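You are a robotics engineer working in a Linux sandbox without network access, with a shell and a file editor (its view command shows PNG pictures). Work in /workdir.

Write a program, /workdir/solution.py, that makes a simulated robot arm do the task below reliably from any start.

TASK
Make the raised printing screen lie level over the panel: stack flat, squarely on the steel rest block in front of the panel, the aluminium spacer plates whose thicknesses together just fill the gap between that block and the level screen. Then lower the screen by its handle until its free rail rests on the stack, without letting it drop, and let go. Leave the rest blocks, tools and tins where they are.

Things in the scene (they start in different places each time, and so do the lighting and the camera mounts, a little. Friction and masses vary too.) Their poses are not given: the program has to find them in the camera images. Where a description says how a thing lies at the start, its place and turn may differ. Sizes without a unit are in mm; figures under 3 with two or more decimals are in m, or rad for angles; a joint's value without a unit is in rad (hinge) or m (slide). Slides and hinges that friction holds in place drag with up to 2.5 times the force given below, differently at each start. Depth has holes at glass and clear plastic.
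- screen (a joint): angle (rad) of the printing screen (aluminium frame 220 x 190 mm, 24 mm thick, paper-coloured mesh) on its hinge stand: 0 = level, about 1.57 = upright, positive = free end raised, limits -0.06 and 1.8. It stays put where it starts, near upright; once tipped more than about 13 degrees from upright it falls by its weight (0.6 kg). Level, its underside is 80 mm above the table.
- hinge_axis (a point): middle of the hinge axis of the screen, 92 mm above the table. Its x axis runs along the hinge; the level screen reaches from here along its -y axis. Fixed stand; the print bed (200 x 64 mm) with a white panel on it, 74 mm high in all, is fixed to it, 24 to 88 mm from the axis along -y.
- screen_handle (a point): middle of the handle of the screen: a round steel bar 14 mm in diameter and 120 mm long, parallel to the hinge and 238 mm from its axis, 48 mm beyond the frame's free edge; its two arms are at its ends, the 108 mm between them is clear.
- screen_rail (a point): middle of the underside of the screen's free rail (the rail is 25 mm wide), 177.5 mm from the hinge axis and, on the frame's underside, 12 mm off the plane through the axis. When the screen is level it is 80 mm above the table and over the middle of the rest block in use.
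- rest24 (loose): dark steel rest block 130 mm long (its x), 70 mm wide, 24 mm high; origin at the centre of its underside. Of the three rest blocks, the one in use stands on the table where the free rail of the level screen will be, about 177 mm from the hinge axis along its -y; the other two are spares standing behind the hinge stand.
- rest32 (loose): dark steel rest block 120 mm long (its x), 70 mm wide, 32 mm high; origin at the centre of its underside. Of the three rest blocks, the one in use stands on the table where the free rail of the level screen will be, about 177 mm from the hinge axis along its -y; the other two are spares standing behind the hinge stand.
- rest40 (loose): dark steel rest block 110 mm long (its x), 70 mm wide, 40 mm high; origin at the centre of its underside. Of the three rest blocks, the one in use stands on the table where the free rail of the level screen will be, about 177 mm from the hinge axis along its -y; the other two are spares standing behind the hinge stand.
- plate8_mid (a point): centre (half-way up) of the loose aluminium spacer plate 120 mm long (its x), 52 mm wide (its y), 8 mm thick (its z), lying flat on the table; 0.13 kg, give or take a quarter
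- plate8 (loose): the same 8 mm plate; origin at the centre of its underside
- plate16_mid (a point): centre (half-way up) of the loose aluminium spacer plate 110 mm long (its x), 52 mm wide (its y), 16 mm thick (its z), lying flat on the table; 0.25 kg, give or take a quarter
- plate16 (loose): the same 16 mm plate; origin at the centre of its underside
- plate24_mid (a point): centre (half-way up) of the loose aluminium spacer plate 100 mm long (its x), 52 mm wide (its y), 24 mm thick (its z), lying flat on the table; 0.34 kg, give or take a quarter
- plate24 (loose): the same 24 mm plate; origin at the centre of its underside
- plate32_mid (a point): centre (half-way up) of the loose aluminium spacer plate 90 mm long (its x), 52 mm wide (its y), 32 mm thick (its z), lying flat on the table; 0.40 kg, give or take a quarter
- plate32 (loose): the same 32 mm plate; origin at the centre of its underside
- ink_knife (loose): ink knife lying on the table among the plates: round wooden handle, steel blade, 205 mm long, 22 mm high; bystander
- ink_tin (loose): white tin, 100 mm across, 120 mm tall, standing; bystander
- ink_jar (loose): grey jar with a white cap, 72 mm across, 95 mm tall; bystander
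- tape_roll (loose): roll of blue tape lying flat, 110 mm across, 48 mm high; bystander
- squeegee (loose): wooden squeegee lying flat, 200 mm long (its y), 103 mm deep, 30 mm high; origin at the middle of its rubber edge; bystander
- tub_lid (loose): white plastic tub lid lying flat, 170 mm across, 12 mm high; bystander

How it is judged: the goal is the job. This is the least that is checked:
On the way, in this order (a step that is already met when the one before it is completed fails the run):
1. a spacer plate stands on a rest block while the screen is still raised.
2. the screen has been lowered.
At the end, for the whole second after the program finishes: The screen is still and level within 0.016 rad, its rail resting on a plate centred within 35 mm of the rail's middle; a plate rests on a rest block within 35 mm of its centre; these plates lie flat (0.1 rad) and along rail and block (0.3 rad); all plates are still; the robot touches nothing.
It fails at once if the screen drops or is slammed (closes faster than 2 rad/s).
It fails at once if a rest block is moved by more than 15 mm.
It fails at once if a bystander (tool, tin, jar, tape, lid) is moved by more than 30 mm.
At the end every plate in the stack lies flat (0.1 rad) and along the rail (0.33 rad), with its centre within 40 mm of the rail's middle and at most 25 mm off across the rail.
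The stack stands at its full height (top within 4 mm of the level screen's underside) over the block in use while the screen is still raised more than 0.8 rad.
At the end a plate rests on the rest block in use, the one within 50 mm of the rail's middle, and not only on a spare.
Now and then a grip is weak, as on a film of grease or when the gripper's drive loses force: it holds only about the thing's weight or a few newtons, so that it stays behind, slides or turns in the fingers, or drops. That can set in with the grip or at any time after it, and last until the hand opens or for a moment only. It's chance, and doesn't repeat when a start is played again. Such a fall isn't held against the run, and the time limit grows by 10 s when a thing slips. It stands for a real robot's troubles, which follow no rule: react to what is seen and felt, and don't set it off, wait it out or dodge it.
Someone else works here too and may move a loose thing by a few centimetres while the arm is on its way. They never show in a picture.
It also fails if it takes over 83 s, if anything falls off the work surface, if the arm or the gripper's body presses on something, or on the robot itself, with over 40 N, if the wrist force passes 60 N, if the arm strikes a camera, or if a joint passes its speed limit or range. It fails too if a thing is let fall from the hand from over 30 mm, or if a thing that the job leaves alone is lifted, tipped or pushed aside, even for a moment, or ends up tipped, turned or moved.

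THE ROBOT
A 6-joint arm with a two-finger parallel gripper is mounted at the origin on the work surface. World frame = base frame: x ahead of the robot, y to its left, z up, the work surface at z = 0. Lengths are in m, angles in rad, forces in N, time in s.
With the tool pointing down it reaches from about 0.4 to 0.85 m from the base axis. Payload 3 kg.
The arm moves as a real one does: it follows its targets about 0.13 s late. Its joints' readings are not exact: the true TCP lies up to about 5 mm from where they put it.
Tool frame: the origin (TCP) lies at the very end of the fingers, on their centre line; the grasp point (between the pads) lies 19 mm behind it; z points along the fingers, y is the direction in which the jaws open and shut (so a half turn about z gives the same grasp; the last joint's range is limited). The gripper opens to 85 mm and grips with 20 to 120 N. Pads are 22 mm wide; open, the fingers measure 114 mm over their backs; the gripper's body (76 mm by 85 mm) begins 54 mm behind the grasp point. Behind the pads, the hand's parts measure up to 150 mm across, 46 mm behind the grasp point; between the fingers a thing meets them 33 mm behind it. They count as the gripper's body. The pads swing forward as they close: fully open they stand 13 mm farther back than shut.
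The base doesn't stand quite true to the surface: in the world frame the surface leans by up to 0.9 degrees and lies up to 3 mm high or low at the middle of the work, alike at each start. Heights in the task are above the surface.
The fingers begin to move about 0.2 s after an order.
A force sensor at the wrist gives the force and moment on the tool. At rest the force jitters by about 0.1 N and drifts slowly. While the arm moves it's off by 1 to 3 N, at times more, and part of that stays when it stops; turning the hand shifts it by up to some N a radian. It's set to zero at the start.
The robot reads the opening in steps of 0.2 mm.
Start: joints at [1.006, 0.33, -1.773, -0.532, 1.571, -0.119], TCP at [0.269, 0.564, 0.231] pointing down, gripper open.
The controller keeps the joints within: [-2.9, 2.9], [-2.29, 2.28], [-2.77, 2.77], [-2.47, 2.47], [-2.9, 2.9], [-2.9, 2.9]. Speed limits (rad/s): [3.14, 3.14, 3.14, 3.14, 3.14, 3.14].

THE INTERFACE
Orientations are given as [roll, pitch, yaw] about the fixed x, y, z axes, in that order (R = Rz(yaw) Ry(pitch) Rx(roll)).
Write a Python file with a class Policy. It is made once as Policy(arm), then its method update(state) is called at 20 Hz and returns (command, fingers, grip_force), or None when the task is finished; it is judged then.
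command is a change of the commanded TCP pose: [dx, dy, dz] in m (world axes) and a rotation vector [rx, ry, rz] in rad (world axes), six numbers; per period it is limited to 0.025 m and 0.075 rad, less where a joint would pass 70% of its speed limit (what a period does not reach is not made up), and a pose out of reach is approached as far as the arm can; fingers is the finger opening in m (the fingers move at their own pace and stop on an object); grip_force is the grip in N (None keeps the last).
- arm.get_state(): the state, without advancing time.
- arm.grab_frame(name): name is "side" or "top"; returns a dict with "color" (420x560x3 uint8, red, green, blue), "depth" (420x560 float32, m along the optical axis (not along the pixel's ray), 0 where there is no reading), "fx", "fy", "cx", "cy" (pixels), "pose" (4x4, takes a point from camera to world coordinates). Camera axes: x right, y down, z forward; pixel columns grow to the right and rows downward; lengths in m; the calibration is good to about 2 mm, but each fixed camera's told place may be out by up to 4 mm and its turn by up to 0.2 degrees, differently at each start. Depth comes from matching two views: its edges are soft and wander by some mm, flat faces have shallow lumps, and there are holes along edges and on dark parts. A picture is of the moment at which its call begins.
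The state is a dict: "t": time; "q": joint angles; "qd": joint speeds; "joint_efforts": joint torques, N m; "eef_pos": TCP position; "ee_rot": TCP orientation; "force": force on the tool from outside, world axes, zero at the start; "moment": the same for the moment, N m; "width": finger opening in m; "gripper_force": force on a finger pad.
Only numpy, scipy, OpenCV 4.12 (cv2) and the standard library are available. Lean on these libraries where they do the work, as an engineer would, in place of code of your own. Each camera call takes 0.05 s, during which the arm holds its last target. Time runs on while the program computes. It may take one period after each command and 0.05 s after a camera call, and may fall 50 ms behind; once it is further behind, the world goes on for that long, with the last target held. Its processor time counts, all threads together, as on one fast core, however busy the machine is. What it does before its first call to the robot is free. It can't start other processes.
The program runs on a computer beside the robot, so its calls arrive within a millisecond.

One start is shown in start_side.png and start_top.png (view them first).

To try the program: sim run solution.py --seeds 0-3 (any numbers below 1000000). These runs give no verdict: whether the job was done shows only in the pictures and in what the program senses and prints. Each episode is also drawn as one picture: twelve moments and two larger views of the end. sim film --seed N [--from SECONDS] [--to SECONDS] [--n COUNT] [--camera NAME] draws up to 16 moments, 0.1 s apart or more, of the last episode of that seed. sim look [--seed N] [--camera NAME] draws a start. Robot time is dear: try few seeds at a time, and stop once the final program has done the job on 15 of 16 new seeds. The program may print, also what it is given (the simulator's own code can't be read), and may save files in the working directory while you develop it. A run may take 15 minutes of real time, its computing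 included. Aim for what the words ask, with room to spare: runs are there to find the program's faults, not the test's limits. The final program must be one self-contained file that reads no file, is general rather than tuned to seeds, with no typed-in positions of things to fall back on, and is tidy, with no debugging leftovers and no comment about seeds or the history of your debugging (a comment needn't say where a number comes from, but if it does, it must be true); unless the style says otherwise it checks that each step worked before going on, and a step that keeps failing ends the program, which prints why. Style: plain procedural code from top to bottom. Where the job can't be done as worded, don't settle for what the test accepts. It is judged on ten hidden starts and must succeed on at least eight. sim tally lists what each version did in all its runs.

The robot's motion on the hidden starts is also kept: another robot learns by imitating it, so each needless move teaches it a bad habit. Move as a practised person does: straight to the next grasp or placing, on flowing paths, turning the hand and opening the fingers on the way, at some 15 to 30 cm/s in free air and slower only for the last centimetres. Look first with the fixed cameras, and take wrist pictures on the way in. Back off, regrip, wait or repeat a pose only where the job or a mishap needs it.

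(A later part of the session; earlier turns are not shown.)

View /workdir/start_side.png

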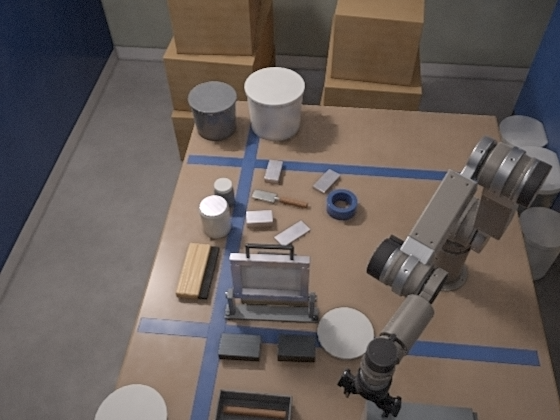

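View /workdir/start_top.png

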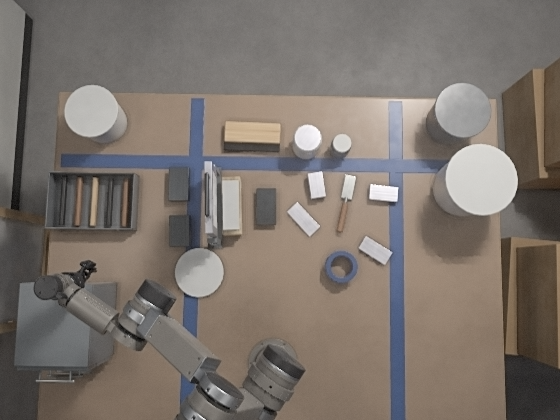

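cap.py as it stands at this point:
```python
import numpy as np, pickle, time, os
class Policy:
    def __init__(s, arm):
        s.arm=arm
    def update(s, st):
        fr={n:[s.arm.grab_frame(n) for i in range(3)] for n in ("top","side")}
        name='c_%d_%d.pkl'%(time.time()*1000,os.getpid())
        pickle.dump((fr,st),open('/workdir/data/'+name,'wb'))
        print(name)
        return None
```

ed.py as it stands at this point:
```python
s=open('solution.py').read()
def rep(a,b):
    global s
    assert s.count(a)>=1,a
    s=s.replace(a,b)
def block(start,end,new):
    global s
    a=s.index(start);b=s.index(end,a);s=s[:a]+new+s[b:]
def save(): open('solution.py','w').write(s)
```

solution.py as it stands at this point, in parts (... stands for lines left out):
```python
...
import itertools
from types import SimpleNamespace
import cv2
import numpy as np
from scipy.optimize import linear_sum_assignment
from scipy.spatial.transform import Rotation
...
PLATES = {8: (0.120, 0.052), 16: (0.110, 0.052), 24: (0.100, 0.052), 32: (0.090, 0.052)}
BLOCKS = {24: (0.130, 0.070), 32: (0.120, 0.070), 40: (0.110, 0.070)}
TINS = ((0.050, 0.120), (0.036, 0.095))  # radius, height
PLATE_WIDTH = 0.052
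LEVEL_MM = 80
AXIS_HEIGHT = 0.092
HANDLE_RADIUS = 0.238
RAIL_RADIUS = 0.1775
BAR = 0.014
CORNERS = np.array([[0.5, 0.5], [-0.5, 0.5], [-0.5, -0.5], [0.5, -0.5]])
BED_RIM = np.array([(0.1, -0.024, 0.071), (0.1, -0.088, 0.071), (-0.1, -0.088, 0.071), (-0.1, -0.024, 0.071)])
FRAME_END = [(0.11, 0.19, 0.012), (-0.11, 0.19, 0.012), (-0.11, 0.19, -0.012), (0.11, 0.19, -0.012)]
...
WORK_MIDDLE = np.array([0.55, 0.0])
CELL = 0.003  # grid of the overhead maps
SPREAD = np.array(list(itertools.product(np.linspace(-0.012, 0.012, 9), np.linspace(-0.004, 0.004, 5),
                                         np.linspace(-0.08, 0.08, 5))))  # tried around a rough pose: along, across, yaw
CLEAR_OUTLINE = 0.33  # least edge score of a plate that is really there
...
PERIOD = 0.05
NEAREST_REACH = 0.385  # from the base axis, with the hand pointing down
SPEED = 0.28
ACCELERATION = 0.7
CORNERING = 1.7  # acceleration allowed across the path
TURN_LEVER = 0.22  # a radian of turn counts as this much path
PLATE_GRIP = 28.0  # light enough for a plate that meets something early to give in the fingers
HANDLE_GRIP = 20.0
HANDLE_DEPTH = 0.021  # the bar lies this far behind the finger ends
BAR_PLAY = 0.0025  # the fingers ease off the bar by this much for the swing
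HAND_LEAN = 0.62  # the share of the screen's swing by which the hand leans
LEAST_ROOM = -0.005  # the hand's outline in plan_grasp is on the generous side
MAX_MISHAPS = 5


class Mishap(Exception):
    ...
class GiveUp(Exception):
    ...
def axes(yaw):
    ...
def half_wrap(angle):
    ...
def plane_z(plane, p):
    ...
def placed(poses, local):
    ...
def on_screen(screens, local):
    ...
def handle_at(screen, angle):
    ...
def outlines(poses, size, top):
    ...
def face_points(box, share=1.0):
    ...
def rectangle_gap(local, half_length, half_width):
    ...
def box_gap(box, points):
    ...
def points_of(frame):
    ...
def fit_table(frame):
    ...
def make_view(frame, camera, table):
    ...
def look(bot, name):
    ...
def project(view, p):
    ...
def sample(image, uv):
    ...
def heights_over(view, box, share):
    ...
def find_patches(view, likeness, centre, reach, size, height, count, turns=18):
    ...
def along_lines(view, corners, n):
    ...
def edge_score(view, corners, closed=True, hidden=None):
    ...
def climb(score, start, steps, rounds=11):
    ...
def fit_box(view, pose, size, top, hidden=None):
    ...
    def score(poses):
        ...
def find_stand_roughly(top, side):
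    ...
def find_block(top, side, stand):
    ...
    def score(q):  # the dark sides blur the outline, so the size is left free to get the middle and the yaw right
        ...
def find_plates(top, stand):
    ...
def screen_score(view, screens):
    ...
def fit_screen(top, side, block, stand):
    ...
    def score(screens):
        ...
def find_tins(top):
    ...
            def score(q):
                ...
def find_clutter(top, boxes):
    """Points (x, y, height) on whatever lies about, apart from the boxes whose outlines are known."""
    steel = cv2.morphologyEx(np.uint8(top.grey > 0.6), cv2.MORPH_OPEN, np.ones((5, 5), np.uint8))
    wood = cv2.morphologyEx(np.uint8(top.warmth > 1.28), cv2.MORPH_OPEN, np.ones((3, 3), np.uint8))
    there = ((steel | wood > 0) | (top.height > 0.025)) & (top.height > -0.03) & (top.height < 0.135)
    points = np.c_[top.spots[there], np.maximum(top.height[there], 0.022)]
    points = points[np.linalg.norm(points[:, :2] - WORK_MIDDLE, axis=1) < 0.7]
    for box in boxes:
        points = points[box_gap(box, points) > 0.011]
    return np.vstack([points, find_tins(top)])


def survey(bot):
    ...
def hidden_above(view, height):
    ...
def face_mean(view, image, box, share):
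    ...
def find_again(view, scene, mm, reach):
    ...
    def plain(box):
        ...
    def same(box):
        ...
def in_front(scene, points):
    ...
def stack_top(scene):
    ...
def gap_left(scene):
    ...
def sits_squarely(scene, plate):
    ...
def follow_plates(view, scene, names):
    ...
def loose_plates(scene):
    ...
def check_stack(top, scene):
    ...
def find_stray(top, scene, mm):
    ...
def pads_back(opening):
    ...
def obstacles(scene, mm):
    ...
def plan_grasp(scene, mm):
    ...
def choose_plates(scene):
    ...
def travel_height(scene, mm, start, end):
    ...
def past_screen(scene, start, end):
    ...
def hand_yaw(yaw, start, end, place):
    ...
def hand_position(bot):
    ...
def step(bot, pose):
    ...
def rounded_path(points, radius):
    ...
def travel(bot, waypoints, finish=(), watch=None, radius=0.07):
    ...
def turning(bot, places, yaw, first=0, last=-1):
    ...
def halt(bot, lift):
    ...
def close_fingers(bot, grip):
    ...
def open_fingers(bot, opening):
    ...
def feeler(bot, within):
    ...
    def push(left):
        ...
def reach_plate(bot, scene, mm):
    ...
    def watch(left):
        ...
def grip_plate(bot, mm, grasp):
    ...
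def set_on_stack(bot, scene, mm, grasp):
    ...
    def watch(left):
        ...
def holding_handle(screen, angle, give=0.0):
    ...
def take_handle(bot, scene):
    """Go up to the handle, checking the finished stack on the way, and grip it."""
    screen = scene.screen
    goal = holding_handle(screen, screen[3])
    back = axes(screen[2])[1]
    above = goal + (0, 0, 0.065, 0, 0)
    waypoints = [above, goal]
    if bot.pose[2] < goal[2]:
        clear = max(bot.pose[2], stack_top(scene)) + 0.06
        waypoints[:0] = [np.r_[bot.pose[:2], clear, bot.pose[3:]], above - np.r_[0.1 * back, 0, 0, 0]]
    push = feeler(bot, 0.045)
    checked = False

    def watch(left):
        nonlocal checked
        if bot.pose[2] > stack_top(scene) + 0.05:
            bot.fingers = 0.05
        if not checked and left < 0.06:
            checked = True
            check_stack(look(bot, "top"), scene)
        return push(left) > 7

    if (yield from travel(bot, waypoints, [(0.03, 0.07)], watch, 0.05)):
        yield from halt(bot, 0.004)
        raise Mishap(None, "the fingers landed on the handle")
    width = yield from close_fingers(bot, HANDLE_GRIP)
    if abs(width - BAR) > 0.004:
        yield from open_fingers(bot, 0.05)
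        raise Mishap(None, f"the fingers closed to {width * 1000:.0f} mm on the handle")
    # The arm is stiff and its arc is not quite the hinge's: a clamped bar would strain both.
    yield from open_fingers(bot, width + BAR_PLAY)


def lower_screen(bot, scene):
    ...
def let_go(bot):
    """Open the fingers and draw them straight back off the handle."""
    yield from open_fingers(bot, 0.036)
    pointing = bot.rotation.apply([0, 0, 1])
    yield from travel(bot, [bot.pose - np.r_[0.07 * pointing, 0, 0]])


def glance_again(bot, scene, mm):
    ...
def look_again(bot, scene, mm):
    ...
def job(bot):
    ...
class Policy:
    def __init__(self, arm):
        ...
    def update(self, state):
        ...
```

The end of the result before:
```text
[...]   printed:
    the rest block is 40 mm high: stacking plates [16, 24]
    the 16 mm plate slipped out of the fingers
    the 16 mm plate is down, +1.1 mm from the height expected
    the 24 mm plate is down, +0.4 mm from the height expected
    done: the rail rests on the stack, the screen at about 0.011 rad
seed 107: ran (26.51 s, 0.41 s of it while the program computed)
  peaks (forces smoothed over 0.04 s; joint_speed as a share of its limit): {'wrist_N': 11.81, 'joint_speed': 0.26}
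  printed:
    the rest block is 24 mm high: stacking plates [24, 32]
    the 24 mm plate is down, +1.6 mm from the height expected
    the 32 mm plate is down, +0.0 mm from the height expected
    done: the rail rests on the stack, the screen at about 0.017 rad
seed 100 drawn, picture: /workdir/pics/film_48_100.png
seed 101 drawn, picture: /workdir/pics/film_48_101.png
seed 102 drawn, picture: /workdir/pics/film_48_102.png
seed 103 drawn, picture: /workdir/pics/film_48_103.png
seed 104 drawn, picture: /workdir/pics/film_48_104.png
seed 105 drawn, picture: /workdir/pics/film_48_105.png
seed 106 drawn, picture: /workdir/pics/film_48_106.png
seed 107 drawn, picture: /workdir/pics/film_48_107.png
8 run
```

```bash
cd /workdir; cat > ends.py <<'E'
import cv2,numpy as np,sys,glob
ims=[]
for f in sorted(glob.glob(sys.argv[1])):
    im=cv2.imread(f);H=im.shape[0]-450
    a=cv2.resize(im[H+110:H+320,170:470],None,fx=1.6,fy=1.6,interpolation=cv2.INTER_CUBIC);b=cv2.resize(im[H+150:H+360,790:1020],None,fx=1.6,fy=1.6,interpolation=cv2.INTER_CUBIC)
    cv2.putText(a,f[-7:-4],(3,20),0,.7,(0,255,255),2);ims.append(np.hstack([a,b]))
cv2.imwrite('m.png',np.vstack([np.hstack(ims[i:i+2]) for i in range(0,len(ims),2)]))
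E
python3 ends.py 'pics/film_48_*'; sim film --seed 104 --from 23.5 --to 26 --n 4
```

View /workdir/m.png

```text
picture: /workdir/pics/part_0_104.png
```

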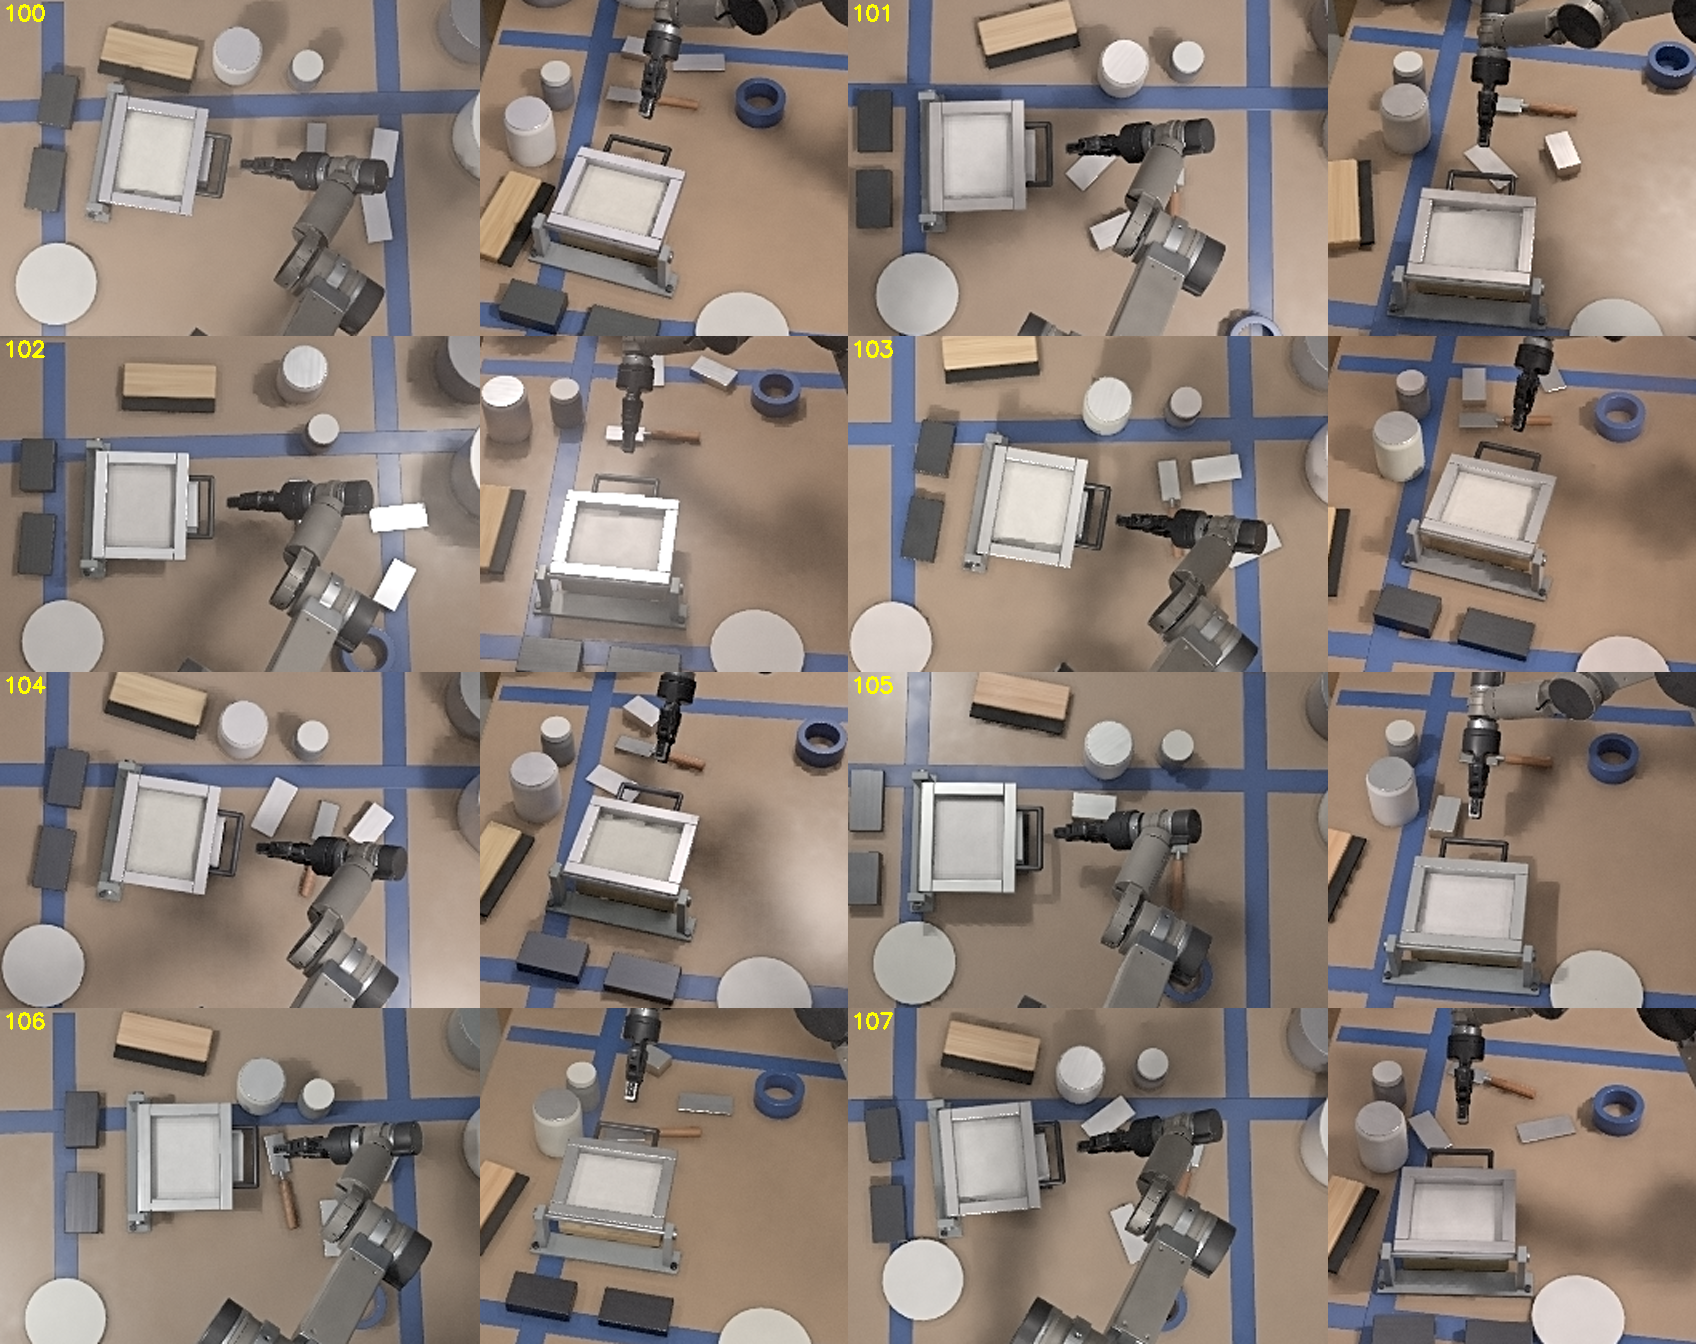

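```bash
cd /workdir; for r in 102 104 105; do sim run cap.py --seeds $r > cap.log; mv data/$(grep -o 'c_[0-9_]*.pkl' cap.log) data/s$r.pkl; done; python3 t4.py 102 104 105
```

View /workdir/m.png

```text
102 0.33s 32 [16, 32] 6:0.21 3:6.07 [-0.1  0.  -6.4] th 1.57 [ 5.5 -4.8] 0.029 [ -2.1 -12.6] 8:0.47/28/65/-3 16:0.53/0/76/12 24:0.59/-24/82/11 32:0.54/0/82/15
104 0.32s 40 [16, 24] 7:0.22 3:11.70 [-11.1  -1.4   0. ] th 1.76 [-0.4  3. ] 0.024 [ 0.2 -4.4] 8:0.53/0/82/15 16:0.59/0/82/15 24:0.56/0/82/15 32:0.58/0/82/15
105 0.30s 32 [8, 16, 24] 5:0.16 3:10.65 [-1.8  0.  -5.8] th 1.62 [ 2.2 -3.5] 0.023 [-10.  -10.5] 8:0.47/0/82/15 16:0.52/0/82/15 24:0.55/0/82/15 32:0.58/28/82/-2
```

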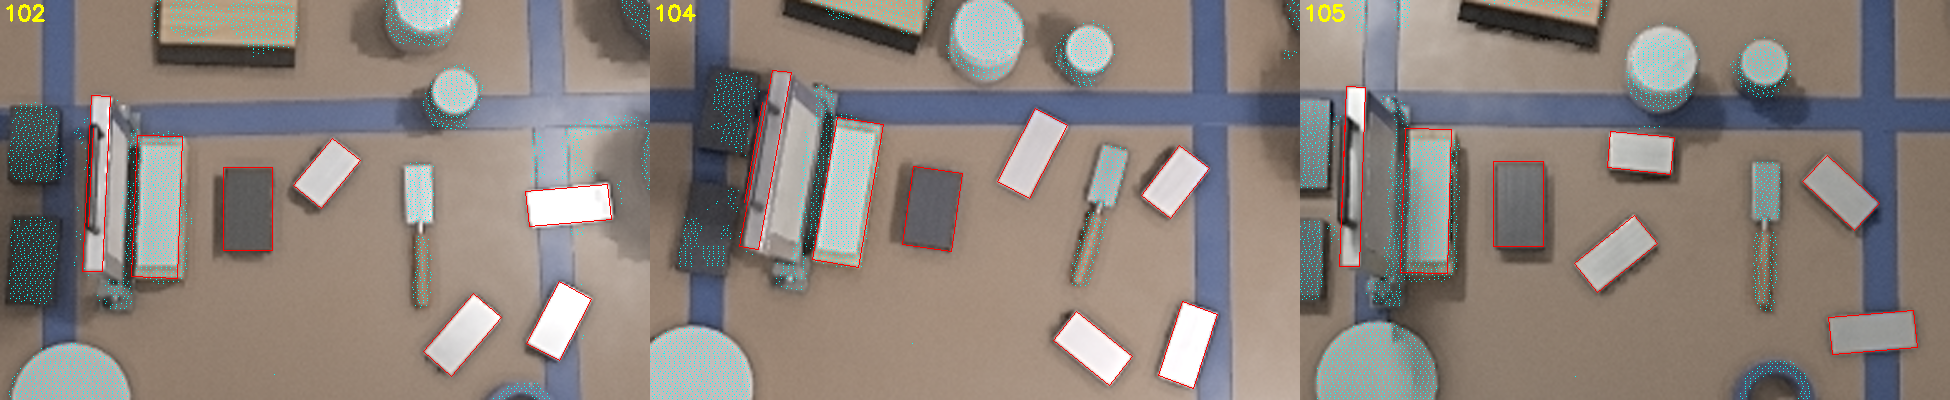

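```bash
cd /workdir; python3 - <<'E'
from ed import *
rep("""    steel = cv2.morphologyEx(np.uint8(top.grey > 0.6), cv2.MORPH_OPEN, np.ones((5, 5), np.uint8))
""","""    # The knife is too low for the depth, so it is told by colour from the table, which is paler where it glares.
    table = cv2.medianBlur(np.uint8(np.clip(top.warmth, 0.3, 1.0) * 200), 41) / 200
    steel = np.uint8(abs(top.warmth - 0.1) < 0.42 * table ** 2 + 0.04)
    steel = cv2.morphologyEx(steel, cv2.MORPH_OPEN, np.ones((5, 5), np.uint8))
""")
rep("0.42 * table ** 2 + 0.04","0.32 * table ** 2 + 0.04")
rep("((steel | wood > 0) | (top.height > 0.025))","((steel > 0) | (wood > 0) | (top.height > 0.025))")
rep("HANDLE_DEPTH = 0.021","HANDLE_DEPTH = 0.024")
rep("open_fingers(bot, 0.036)","open_fingers(bot, 0.032)")
rep("above = goal + (0, 0, 0.065, 0, 0)","above = goal + (0, 0, 0.068, 0, 0)")
save()
E
python3 t4.py 102 104 105 1 3 5 9 20 34 37 2 14
```

View /workdir/m.png

```text
102 0.35s 32 [16, 32] 6:0.21 3:6.07 [-0.1  0.  -6.4] th 1.57 [ 5.5 -4.8] 0.029 [ -2.1 -12.6] 8:0.47/0/82/15 16:0.53/0/76/12 24:0.59/0/82/15 32:0.54/0/82/15
104 0.35s 40 [16, 24] 7:0.22 3:11.70 [-11.1  -1.4   0. ] th 1.76 [-0.4  3. ] 0.024 [ 0.2 -4.4] 8:0.53/0/82/15 16:0.59/0/82/15 24:0.56/0/82/15 32:0.58/0/82/15
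105 0.32s 32 [8, 16, 24] 5:0.16 3:10.65 [-1.8  0.  -5.8] th 1.62 [ 2.2 -3.5] 0.023 [-10.  -10.5] 8:0.47/0/82/15 16:0.52/0/82/15 24:0.55/0/82/15 32:0.58/28/82/-2
1 0.32s 24 [24, 32] 5:0.16 3:10.63 [  0.   -4.8 -17.9] th 1.58 [-0.5 -4.4] 0.001 [ 1.6 -8.5] 8:0.48/40/76/10 16:0.49/0/82/15 24:0.54/0/82/15 32:0.54/0/82/15
3 0.33s 24 [24, 32] 6:0.09 3:4.40 [  0.   -4.8 -17.1] th 1.66 [-3.6 -5.8] 0.005 [-0.4  0.3] 8:0.43/-40/82/12 16:0.50/0/82/15 24:0.51/0/82/15 32:0.58/0/82/15
5 0.34s 32 [16, 32] 6:0.16 3:8.26 [-1.8  0.  -7.9] th 1.68 [-4.9  3.1] 0.005 [3.3 2. ] 8:0.43/0/82/15 16:0.59/0/82/15 24:0.51/0/82/15 32:0.57/0/82/15
9 0.33s 24 [24, 32] 5:0.15 3:13.65 [  0.  -6. -18.] th 1.54 [3. 6.] 0.022 [-3.4 10.6] 8:0.48/0/76/11 16:0.48/0/82/15 24:0.51/0/76/11 32:0.50/0/82/15
20 0.32s 40 [16, 24] 5:0.15 3:7.07 [-3.7  0.  -3.1] th 1.53 [10.5  0.6] -0.011 [5.8 1. ] 8:0.46/0/82/15 16:0.50/0/82/15 24:0.53/0/76/10 32:0.51/0/82/15
34 0.32s 24 [24, 32] 7:0.19 3:5.43 [ 0.  -0.9 -9.2] th 1.54 [-2.   3.5] 0.008 [-5.9  2.3] 8:0.53/0/82/13 16:0.55/0/82/15 24:0.58/0/82/15 32:0.52/0/82/15
37 0.33s 32 [16, 32] 6:0.13 3:8.09 [-1.6  0.  -6.5] th 1.68 [-4.4 -4.8] 0.036 [ 0.7 -2.2] 8:0.47/0/82/15 16:0.58/-40/82/-1 24:0.57/0/82/11 32:0.51/0/82/15
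2 0.33s 40 [16, 24] 6:0.09 3:14.95 [-16.4  -5.4   0. ] th 1.56 [-1.2 -6.4] 0.009 [3.4 7.5] 8:0.46/0/82/15 16:0.48/0/82/15 24:0.55/0/82/15 32:0.55/0/82/15
14 0.34s 40 [16, 24] 6:0.13 3:13.50 [-6.7 -2.   0. ] th 1.55 [ 4.6 -4.7] 0.023 [ 4.9 -3.5] 8:0.55/0/82/15 16:0.51/0/82/15 24:0.56/0/70/9 32:0.55/0/82/15
```

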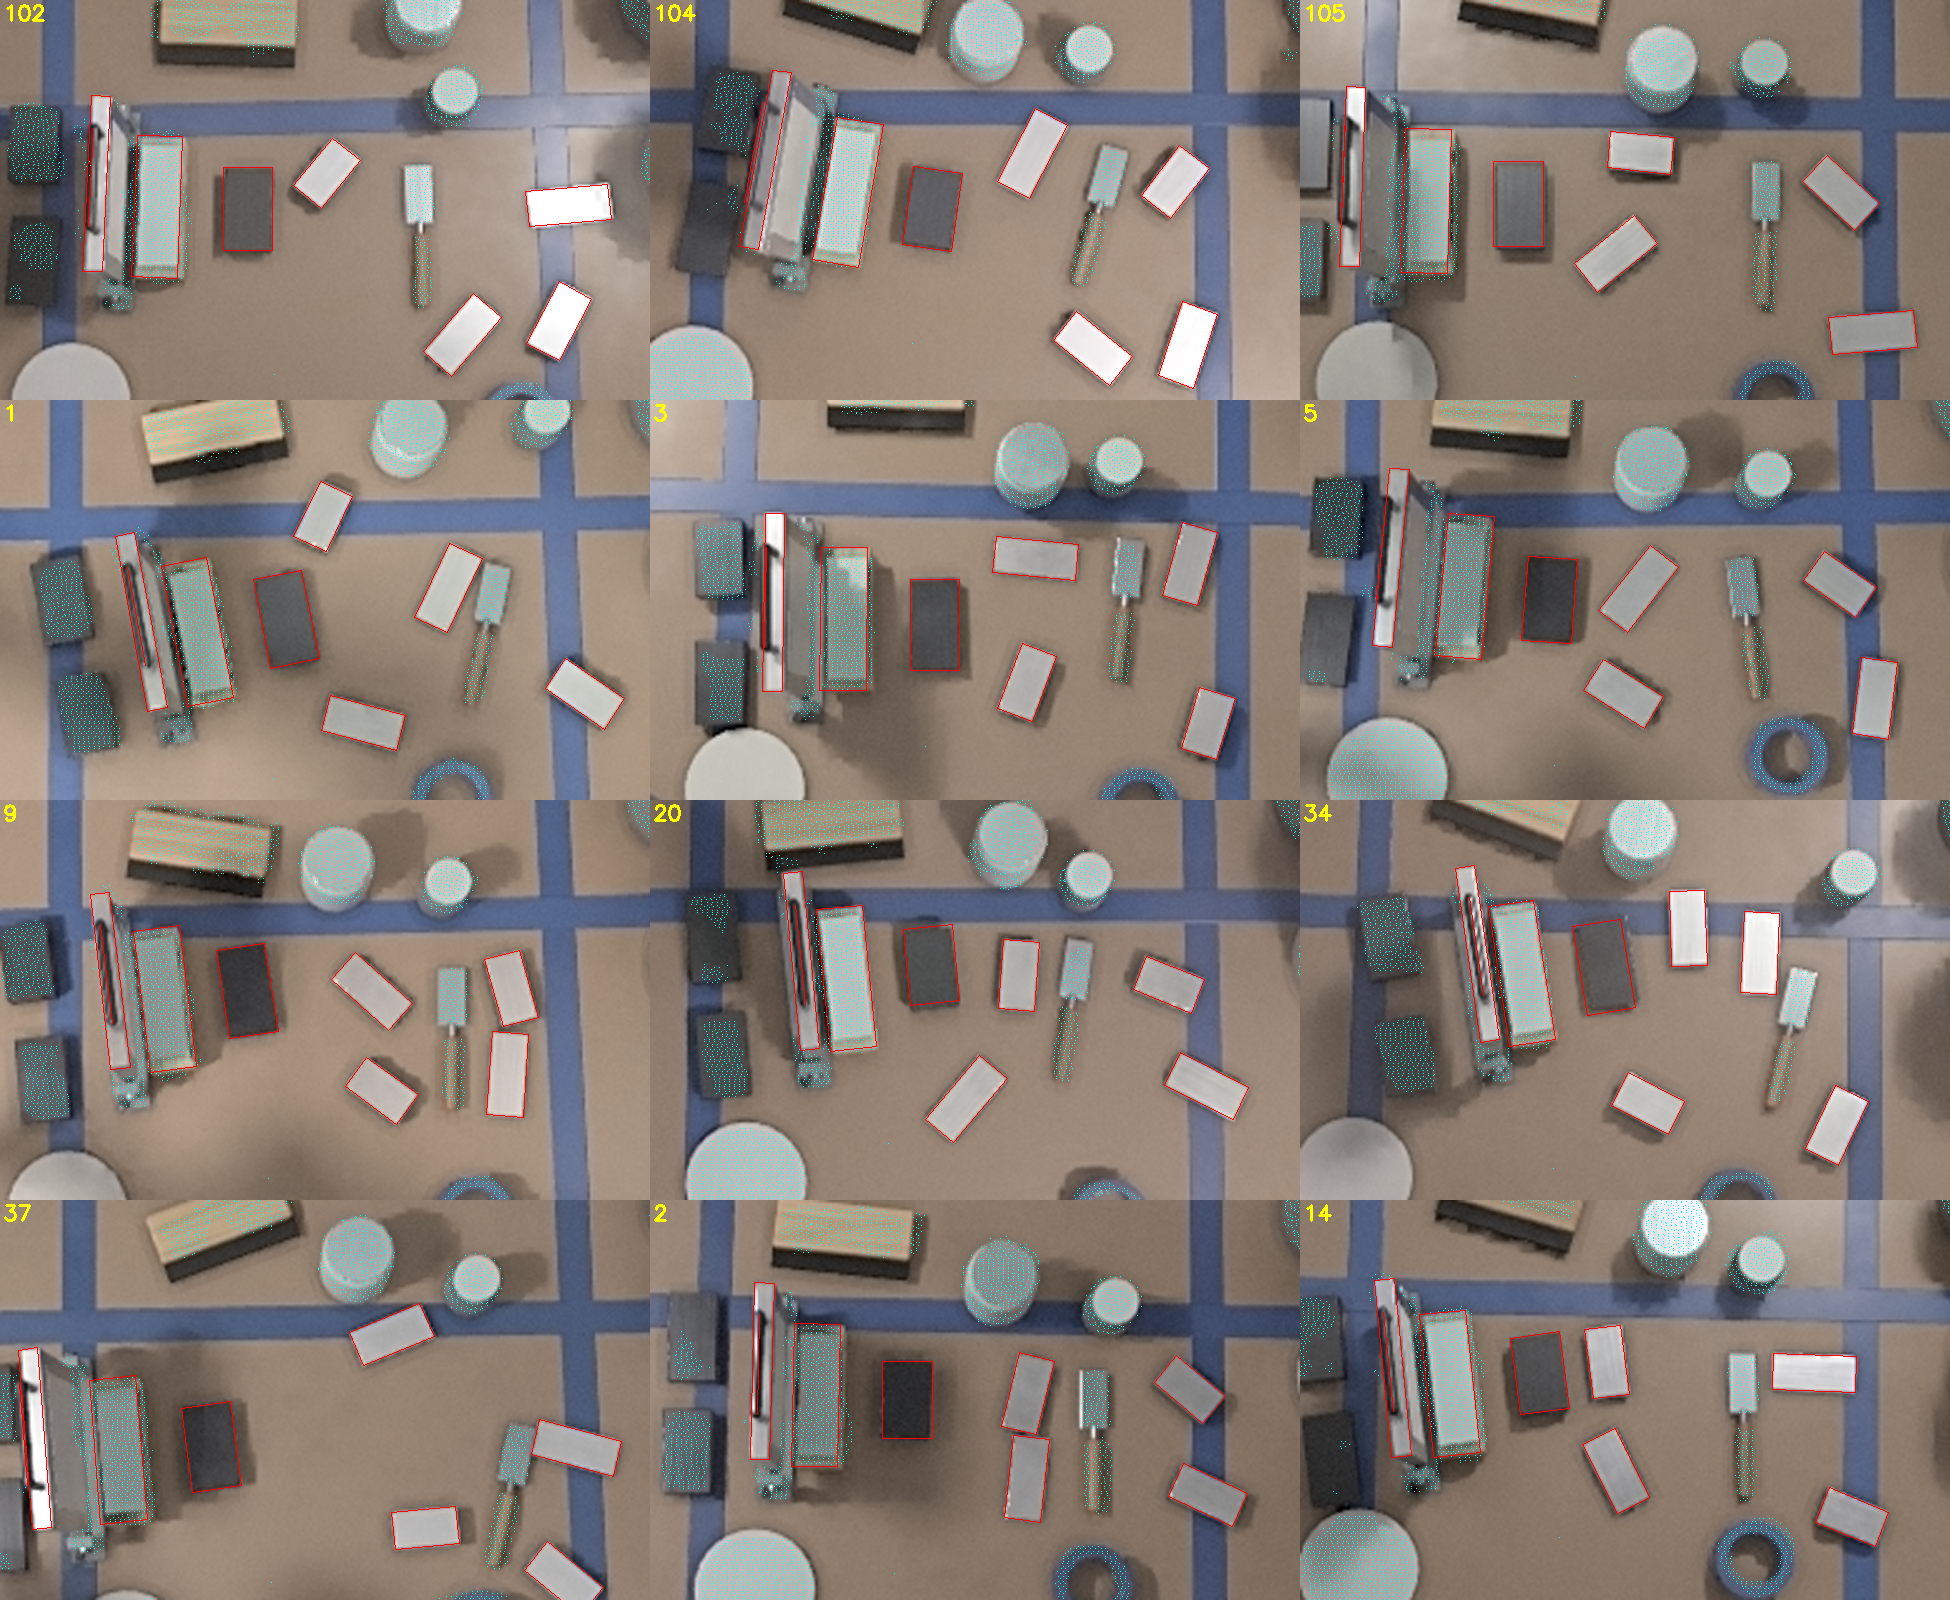

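```bash
cd /workdir; python3 -m pyflakes solution.py 2>/dev/null; awk 'length>120{print FILENAME": "FNR}' solution.py; sim run solution.py --seeds 200-207 | grep -v "printed:\|drawn"
```

```text
seed 200: ran (24.49 s, 0.39 s of it while the program computed)
  peaks (forces smoothed over 0.04 s; joint_speed as a share of its limit): {'wrist_N': 10.7, 'joint_speed': 0.36}
    the rest block is 32 mm high: stacking plates [16, 32]
    the 16 mm plate is down, +0.3 mm from the height expected
    the 32 mm plate is down, -0.0 mm from the height expected
    done: the rail rests on the stack, the screen at about 0.003 rad
seed 201: ran (26.02 s, 0.42 s of it while the program computed)
  peaks (forces smoothed over 0.04 s; joint_speed as a share of its limit): {'wrist_N': 13.03, 'joint_speed': 0.4}
    the rest block is 24 mm high: stacking plates [24, 32]
    the 24 mm plate is down, +0.3 mm from the height expected
    the 32 mm plate is down, -0.1 mm from the height expected
    done: the rail rests on the stack, the screen at about -0.001 rad
seed 202: ran (24.49 s, 0.39 s of it while the program computed)
  peaks (forces smoothed over 0.04 s; joint_speed as a share of its limit): {'wrist_N': 18.51, 'joint_speed': 0.37}
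    the rest block is 32 mm high: stacking plates [16, 32]
    the 16 mm plate is down, +0.1 mm from the height expected
    the 32 mm plate is down, +0.5 mm from the height expected
    done: the rail rests on the stack, the screen at about 0.023 rad
seed 203: ran (27.24 s, 0.39 s of it while the program computed)
  peaks (forces smoothed over 0.04 s; joint_speed as a share of its limit): {'wrist_N': 12.1, 'joint_speed': 0.35}; upsets: ['plate8 was moved 23 mm at 7.8 s']
    the rest block is 32 mm high: stacking plates [16, 32]
    the 8 mm plate has moved
    the 16 mm plate is down, -0.4 mm from the height expected
    the 32 mm plate is down, -1.0 mm from the height expected
    done: the rail rests on the stack, the screen at about 0.020 rad
seed 204: ran (28.82 s, 0.37 s of it while the program computed)
  peaks (forces smoothed over 0.04 s; joint_speed as a share of its limit): {'wrist_N': 9.54, 'joint_speed': 0.32}
    the rest block is 24 mm high: stacking plates [24, 32]
    the 24 mm plate slipped out of the fingers
    the 24 mm plate is down, +0.7 mm from the height expected
    the 32 mm plate is down, -0.1 mm from the height expected
    done: the rail rests on the stack, the screen at about 0.003 rad
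seed 205: ran (28.14 s, 0.34 s of it while the program computed)
  peaks (forces smoothed over 0.04 s; joint_speed as a share of its limit): {'wrist_N': 10.16, 'joint_speed': 0.29}; upsets: ['plate8 was moved 21 mm at 3.9 s']
    the rest block is 24 mm high: stacking plates [24, 32]
    the 8 mm plate has moved
    the 24 mm plate is down, +0.2 mm from the height expected
    the 32 mm plate is down, -1.3 mm from the height expected
    done: the rail rests on the stack, the screen at about -0.005 rad
seed 206: ran (23.63 s, 0.38 s of it while the program computed)
  peaks (forces smoothed over 0.04 s; joint_speed as a share of its limit): {'wrist_N': 9.46, 'joint_speed': 0.28}
    the rest block is 24 mm high: stacking plates [24, 32]
    the 24 mm plate is down, +0.7 mm from the height expected
    the 32 mm plate is down, +0.2 mm from the height expected
    done: the rail rests on the stack, the screen at about 0.023 rad
seed 207: ran (23.98 s, 0.38 s of it while the program computed)
  peaks (forces smoothed over 0.04 s; joint_speed as a share of its limit): {'wrist_N': 11.42, 'joint_speed': 0.33}; upsets: ['plate8 was moved 16 mm at 3.9 s']
    the rest block is 40 mm high: stacking plates [16, 24]
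    the 8 mm plate has moved
    the 16 mm plate is down, +0.1 mm from the height expected
    the 24 mm plate is down, +0.7 mm from the height expected
    done: the rail rests on the stack, the screen at about 0.002 rad
8 run
```

```bash
cd /workdir; sim run solution.py --seeds 208-215 | grep -v "printed:\|drawn"; python3 ends.py 'pics/film_*_20[0-7].png'; cp m.png m2.png; python3 - <<'E'
import glob,subprocess,shutil,os
os.makedirs('e',exist_ok=True)
for s in range(208,216): shutil.copy(glob.glob('pics/film_*_%d.png'%s)[0],'e/%d.png'%s)
E
python3 ends.py 'e/*.png'; sim tally | tail -4
```

View /workdir/m2.png

View /workdir/m.png

```text
seed 208: ran (27.54 s, 0.39 s of it while the program computed)
  peaks (forces smoothed over 0.04 s; joint_speed as a share of its limit): {'wrist_N': 15.93, 'joint_speed': 0.43}
    the rest block is 40 mm high: stacking plates [16, 24]
    the 16 mm plate is down, +0.2 mm from the height expected
    the 24 mm plate is down, +0.7 mm from the height expected
    done: the rail rests on the stack, the screen at about 0.016 rad
seed 209: ran (28.82 s, 0.42 s of it while the program computed)
  peaks (forces smoothed over 0.04 s; joint_speed as a share of its limit): {'wrist_N': 17.29, 'joint_speed': 0.24}
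    the rest block is 24 mm high: stacking plates [24, 32]
    the 24 mm plate is down, +0.6 mm from the height expected
    the 32 mm plate is down, -0.3 mm from the height expected
    done: the rail rests on the stack, the screen at about 0.023 rad
seed 210: ran (25.01 s, 0.41 s of it while the program computed)
  peaks (forces smoothed over 0.04 s; joint_speed as a share of its limit): {'wrist_N': 12.72, 'joint_speed': 0.28}; upsets: ['plate8 was moved 23 mm at 4.8 s']
    the rest block is 40 mm high: stacking plates [16, 24]
    the 8 mm plate has moved
    the 16 mm plate is down, +0.9 mm from the height expected
    the 24 mm plate is down, +0.3 mm from the height expected
    done: the rail rests on the stack, the screen at about 0.020 rad
seed 211: ran (27.42 s, 0.42 s of it while the program computed)
  peaks (forces smoothed over 0.04 s; joint_speed as a share of its limit): {'wrist_N': 12.02, 'joint_speed': 0.4}; upsets: ['plate8 was moved 22 mm at 5.3 s']
    the rest block is 24 mm high: stacking plates [24, 32]
    the 8 mm plate has moved
    the 24 mm plate is down, +0.1 mm from the height expected
    the 32 mm plate is down, -0.2 mm from the height expected
    done: the rail rests on the stack, the screen at about 0.003 rad
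seed 212: ran (27.53 s, 0.33 s of it while the program computed)
  peaks (forces smoothed over 0.04 s; joint_speed as a share of its limit): {'wrist_N': 21.84, 'joint_speed': 0.36}
    the rest block is 40 mm high: stacking plates [16, 24]
    the 16 mm plate is down, +1.3 mm from the height expected
    the 24 mm plate is down, +0.8 mm from the height expected
    done: the rail rests on the stack, the screen at about -0.001 rad
seed 213: ran (29.81 s, 0.31 s of it while the program computed)
  peaks (forces smoothed over 0.04 s; joint_speed as a share of its limit): {'wrist_N': 19.56, 'joint_speed': 0.33}
    the rest block is 32 mm high: stacking plates [16, 32]
    the 16 mm plate slipped out of the fingers
    the 16 mm plate has moved
    the 16 mm plate is down, +5.0 mm from the height expected
    the 32 mm plate is down, +0.0 mm from the height expected
    done: the rail rests on the stack, the screen at about 0.002 rad
seed 214: ran (27.84 s, 0.39 s of it while the program computed)
  peaks (forces smoothed over 0.04 s; joint_speed as a share of its limit): {'wrist_N': 11.58, 'joint_speed': 0.41}; upsets: ['plate8 was moved 24 mm at 4.3 s']
    the rest block is 24 mm high: stacking plates [24, 32]
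    the 24 mm plate slipped out of the fingers
    the 8 mm plate has moved
    the 24 mm plate is down, +0.4 mm from the height expected
    the 32 mm plate is down, +0.1 mm from the height expected
    done: the rail rests on the stack, the screen at about 0.025 rad
seed 215: ran (24.59 s, 0.34 s of it while the program computed)
  peaks (forces smoothed over 0.04 s; joint_speed as a share of its limit): {'wrist_N': 17.56, 'joint_speed': 0.42}; upsets: ['plate8 was moved 25 mm at 4.1 s']
    the rest block is 40 mm high: stacking plates [16, 24]
    the 8 mm plate has moved
    the 16 mm plate is down, -0.1 mm from the height expected
    the 24 mm plate is down, +0.5 mm from the height expected
    done: the rail rests on the stack, the screen at about -0.004 rad
8 run
version 13, dev.py: 1 runs, on seeds 5; peak wrist force 10 N, highest fall 33 mm, largest shift of a thing to be left alone 0 mm
version 14, dev.py: 1 runs, on seeds 1; peak wrist force 9 N, highest fall 24 mm, largest shift of a thing to be left alone 0 mm
version 15, solution.py: 8 runs, on seeds 100-107; peak wrist force 16 N, highest fall 2 mm, largest shift of a thing to be left alone 0 mm
version 16, solution.py as it stands: 16 runs, on seeds 200-215; peak wrist force 22 N, highest fall 23 mm, largest shift of a thing to be left alone 0 mm
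```

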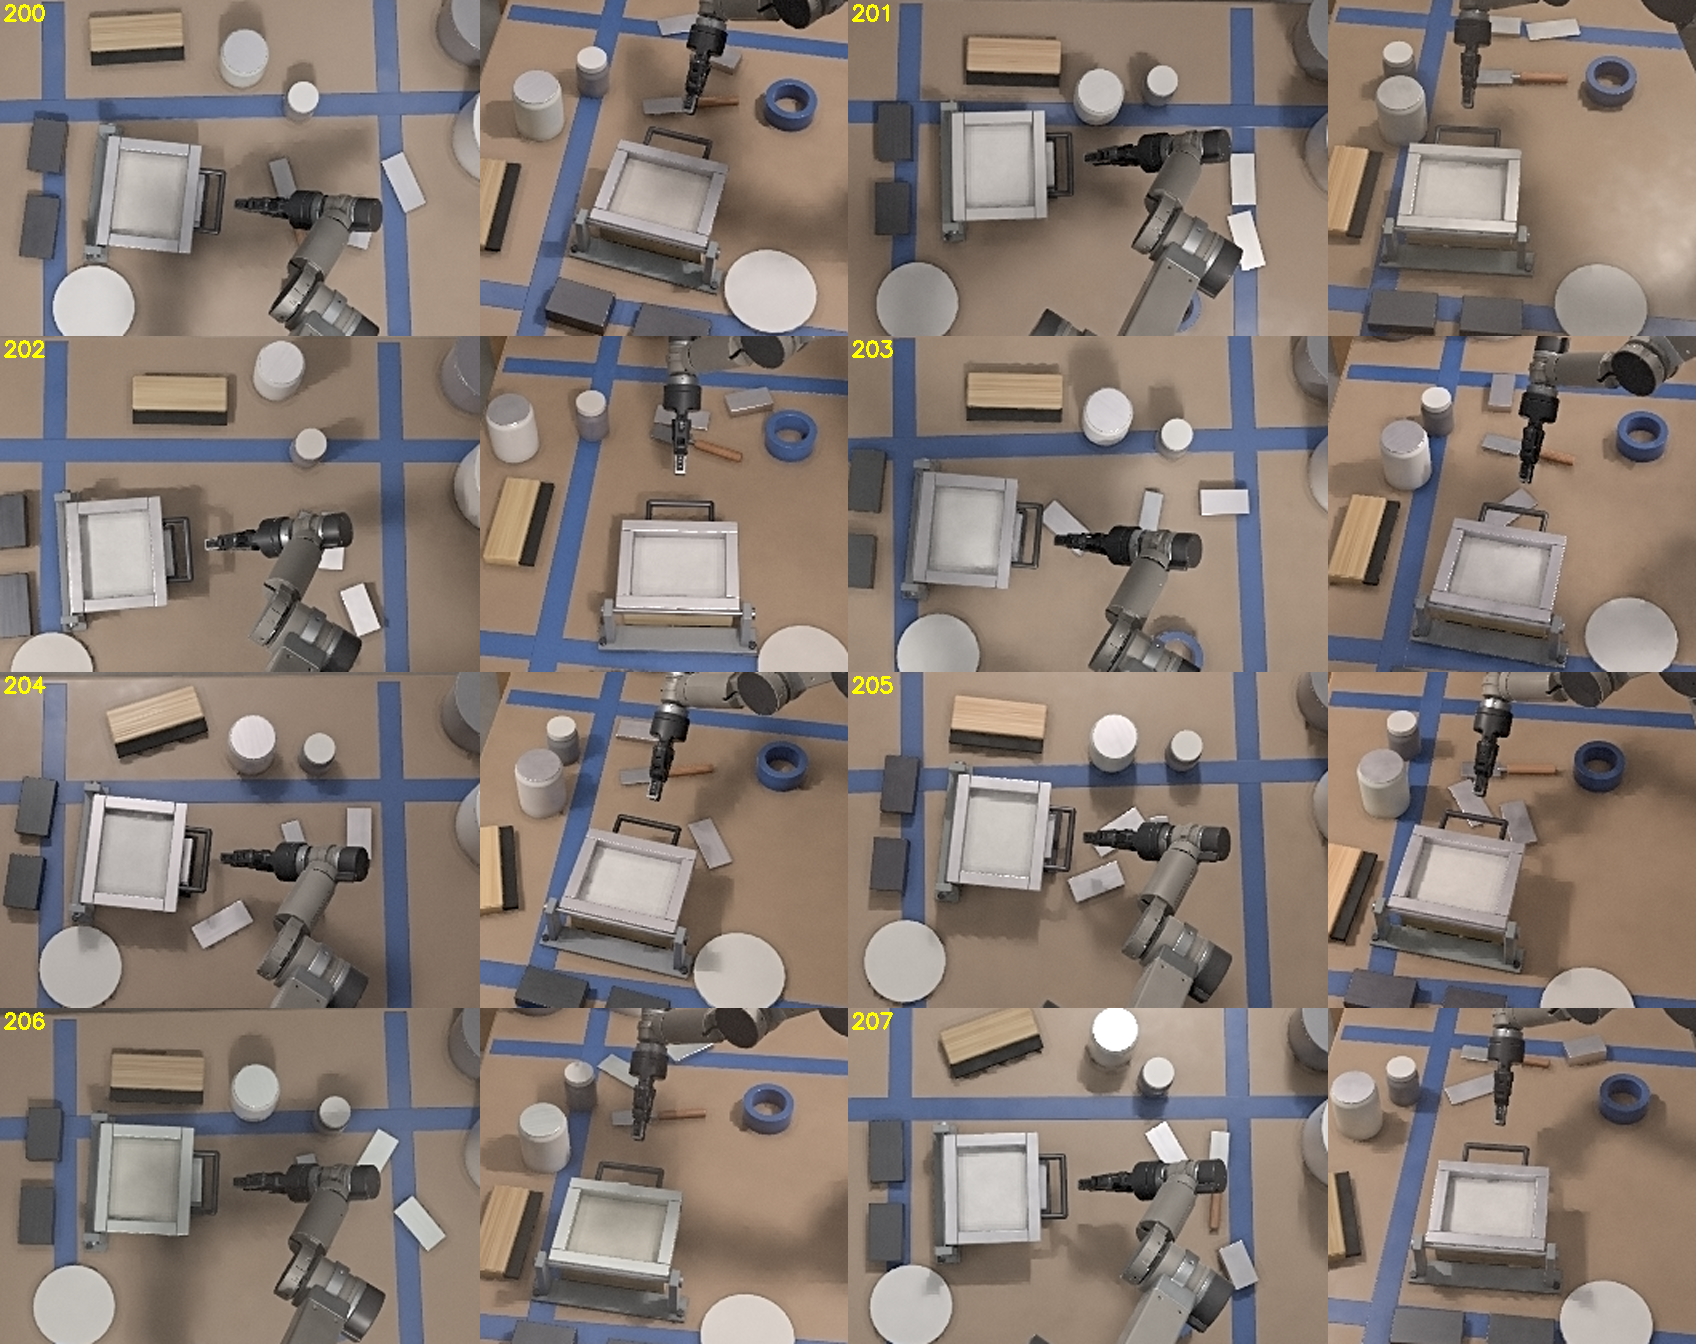

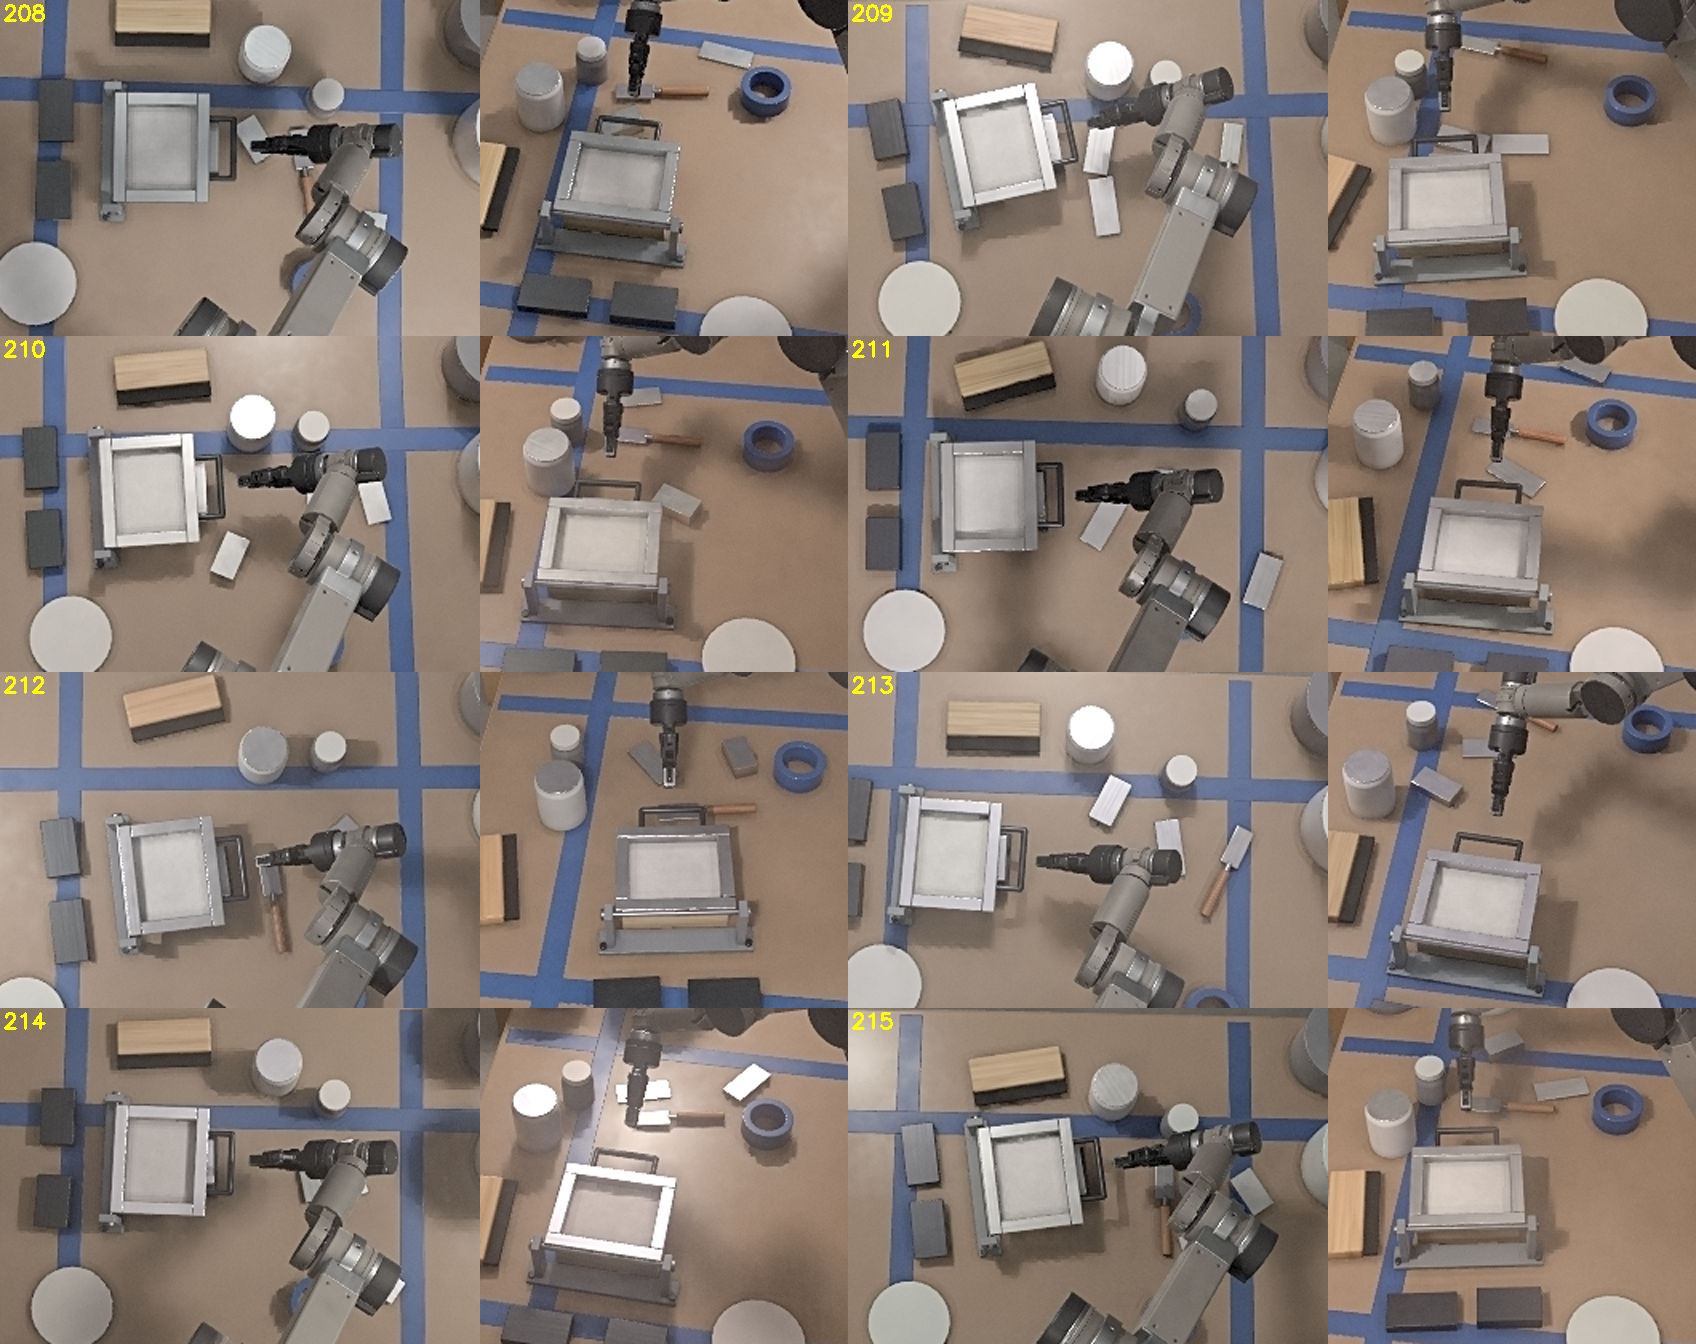

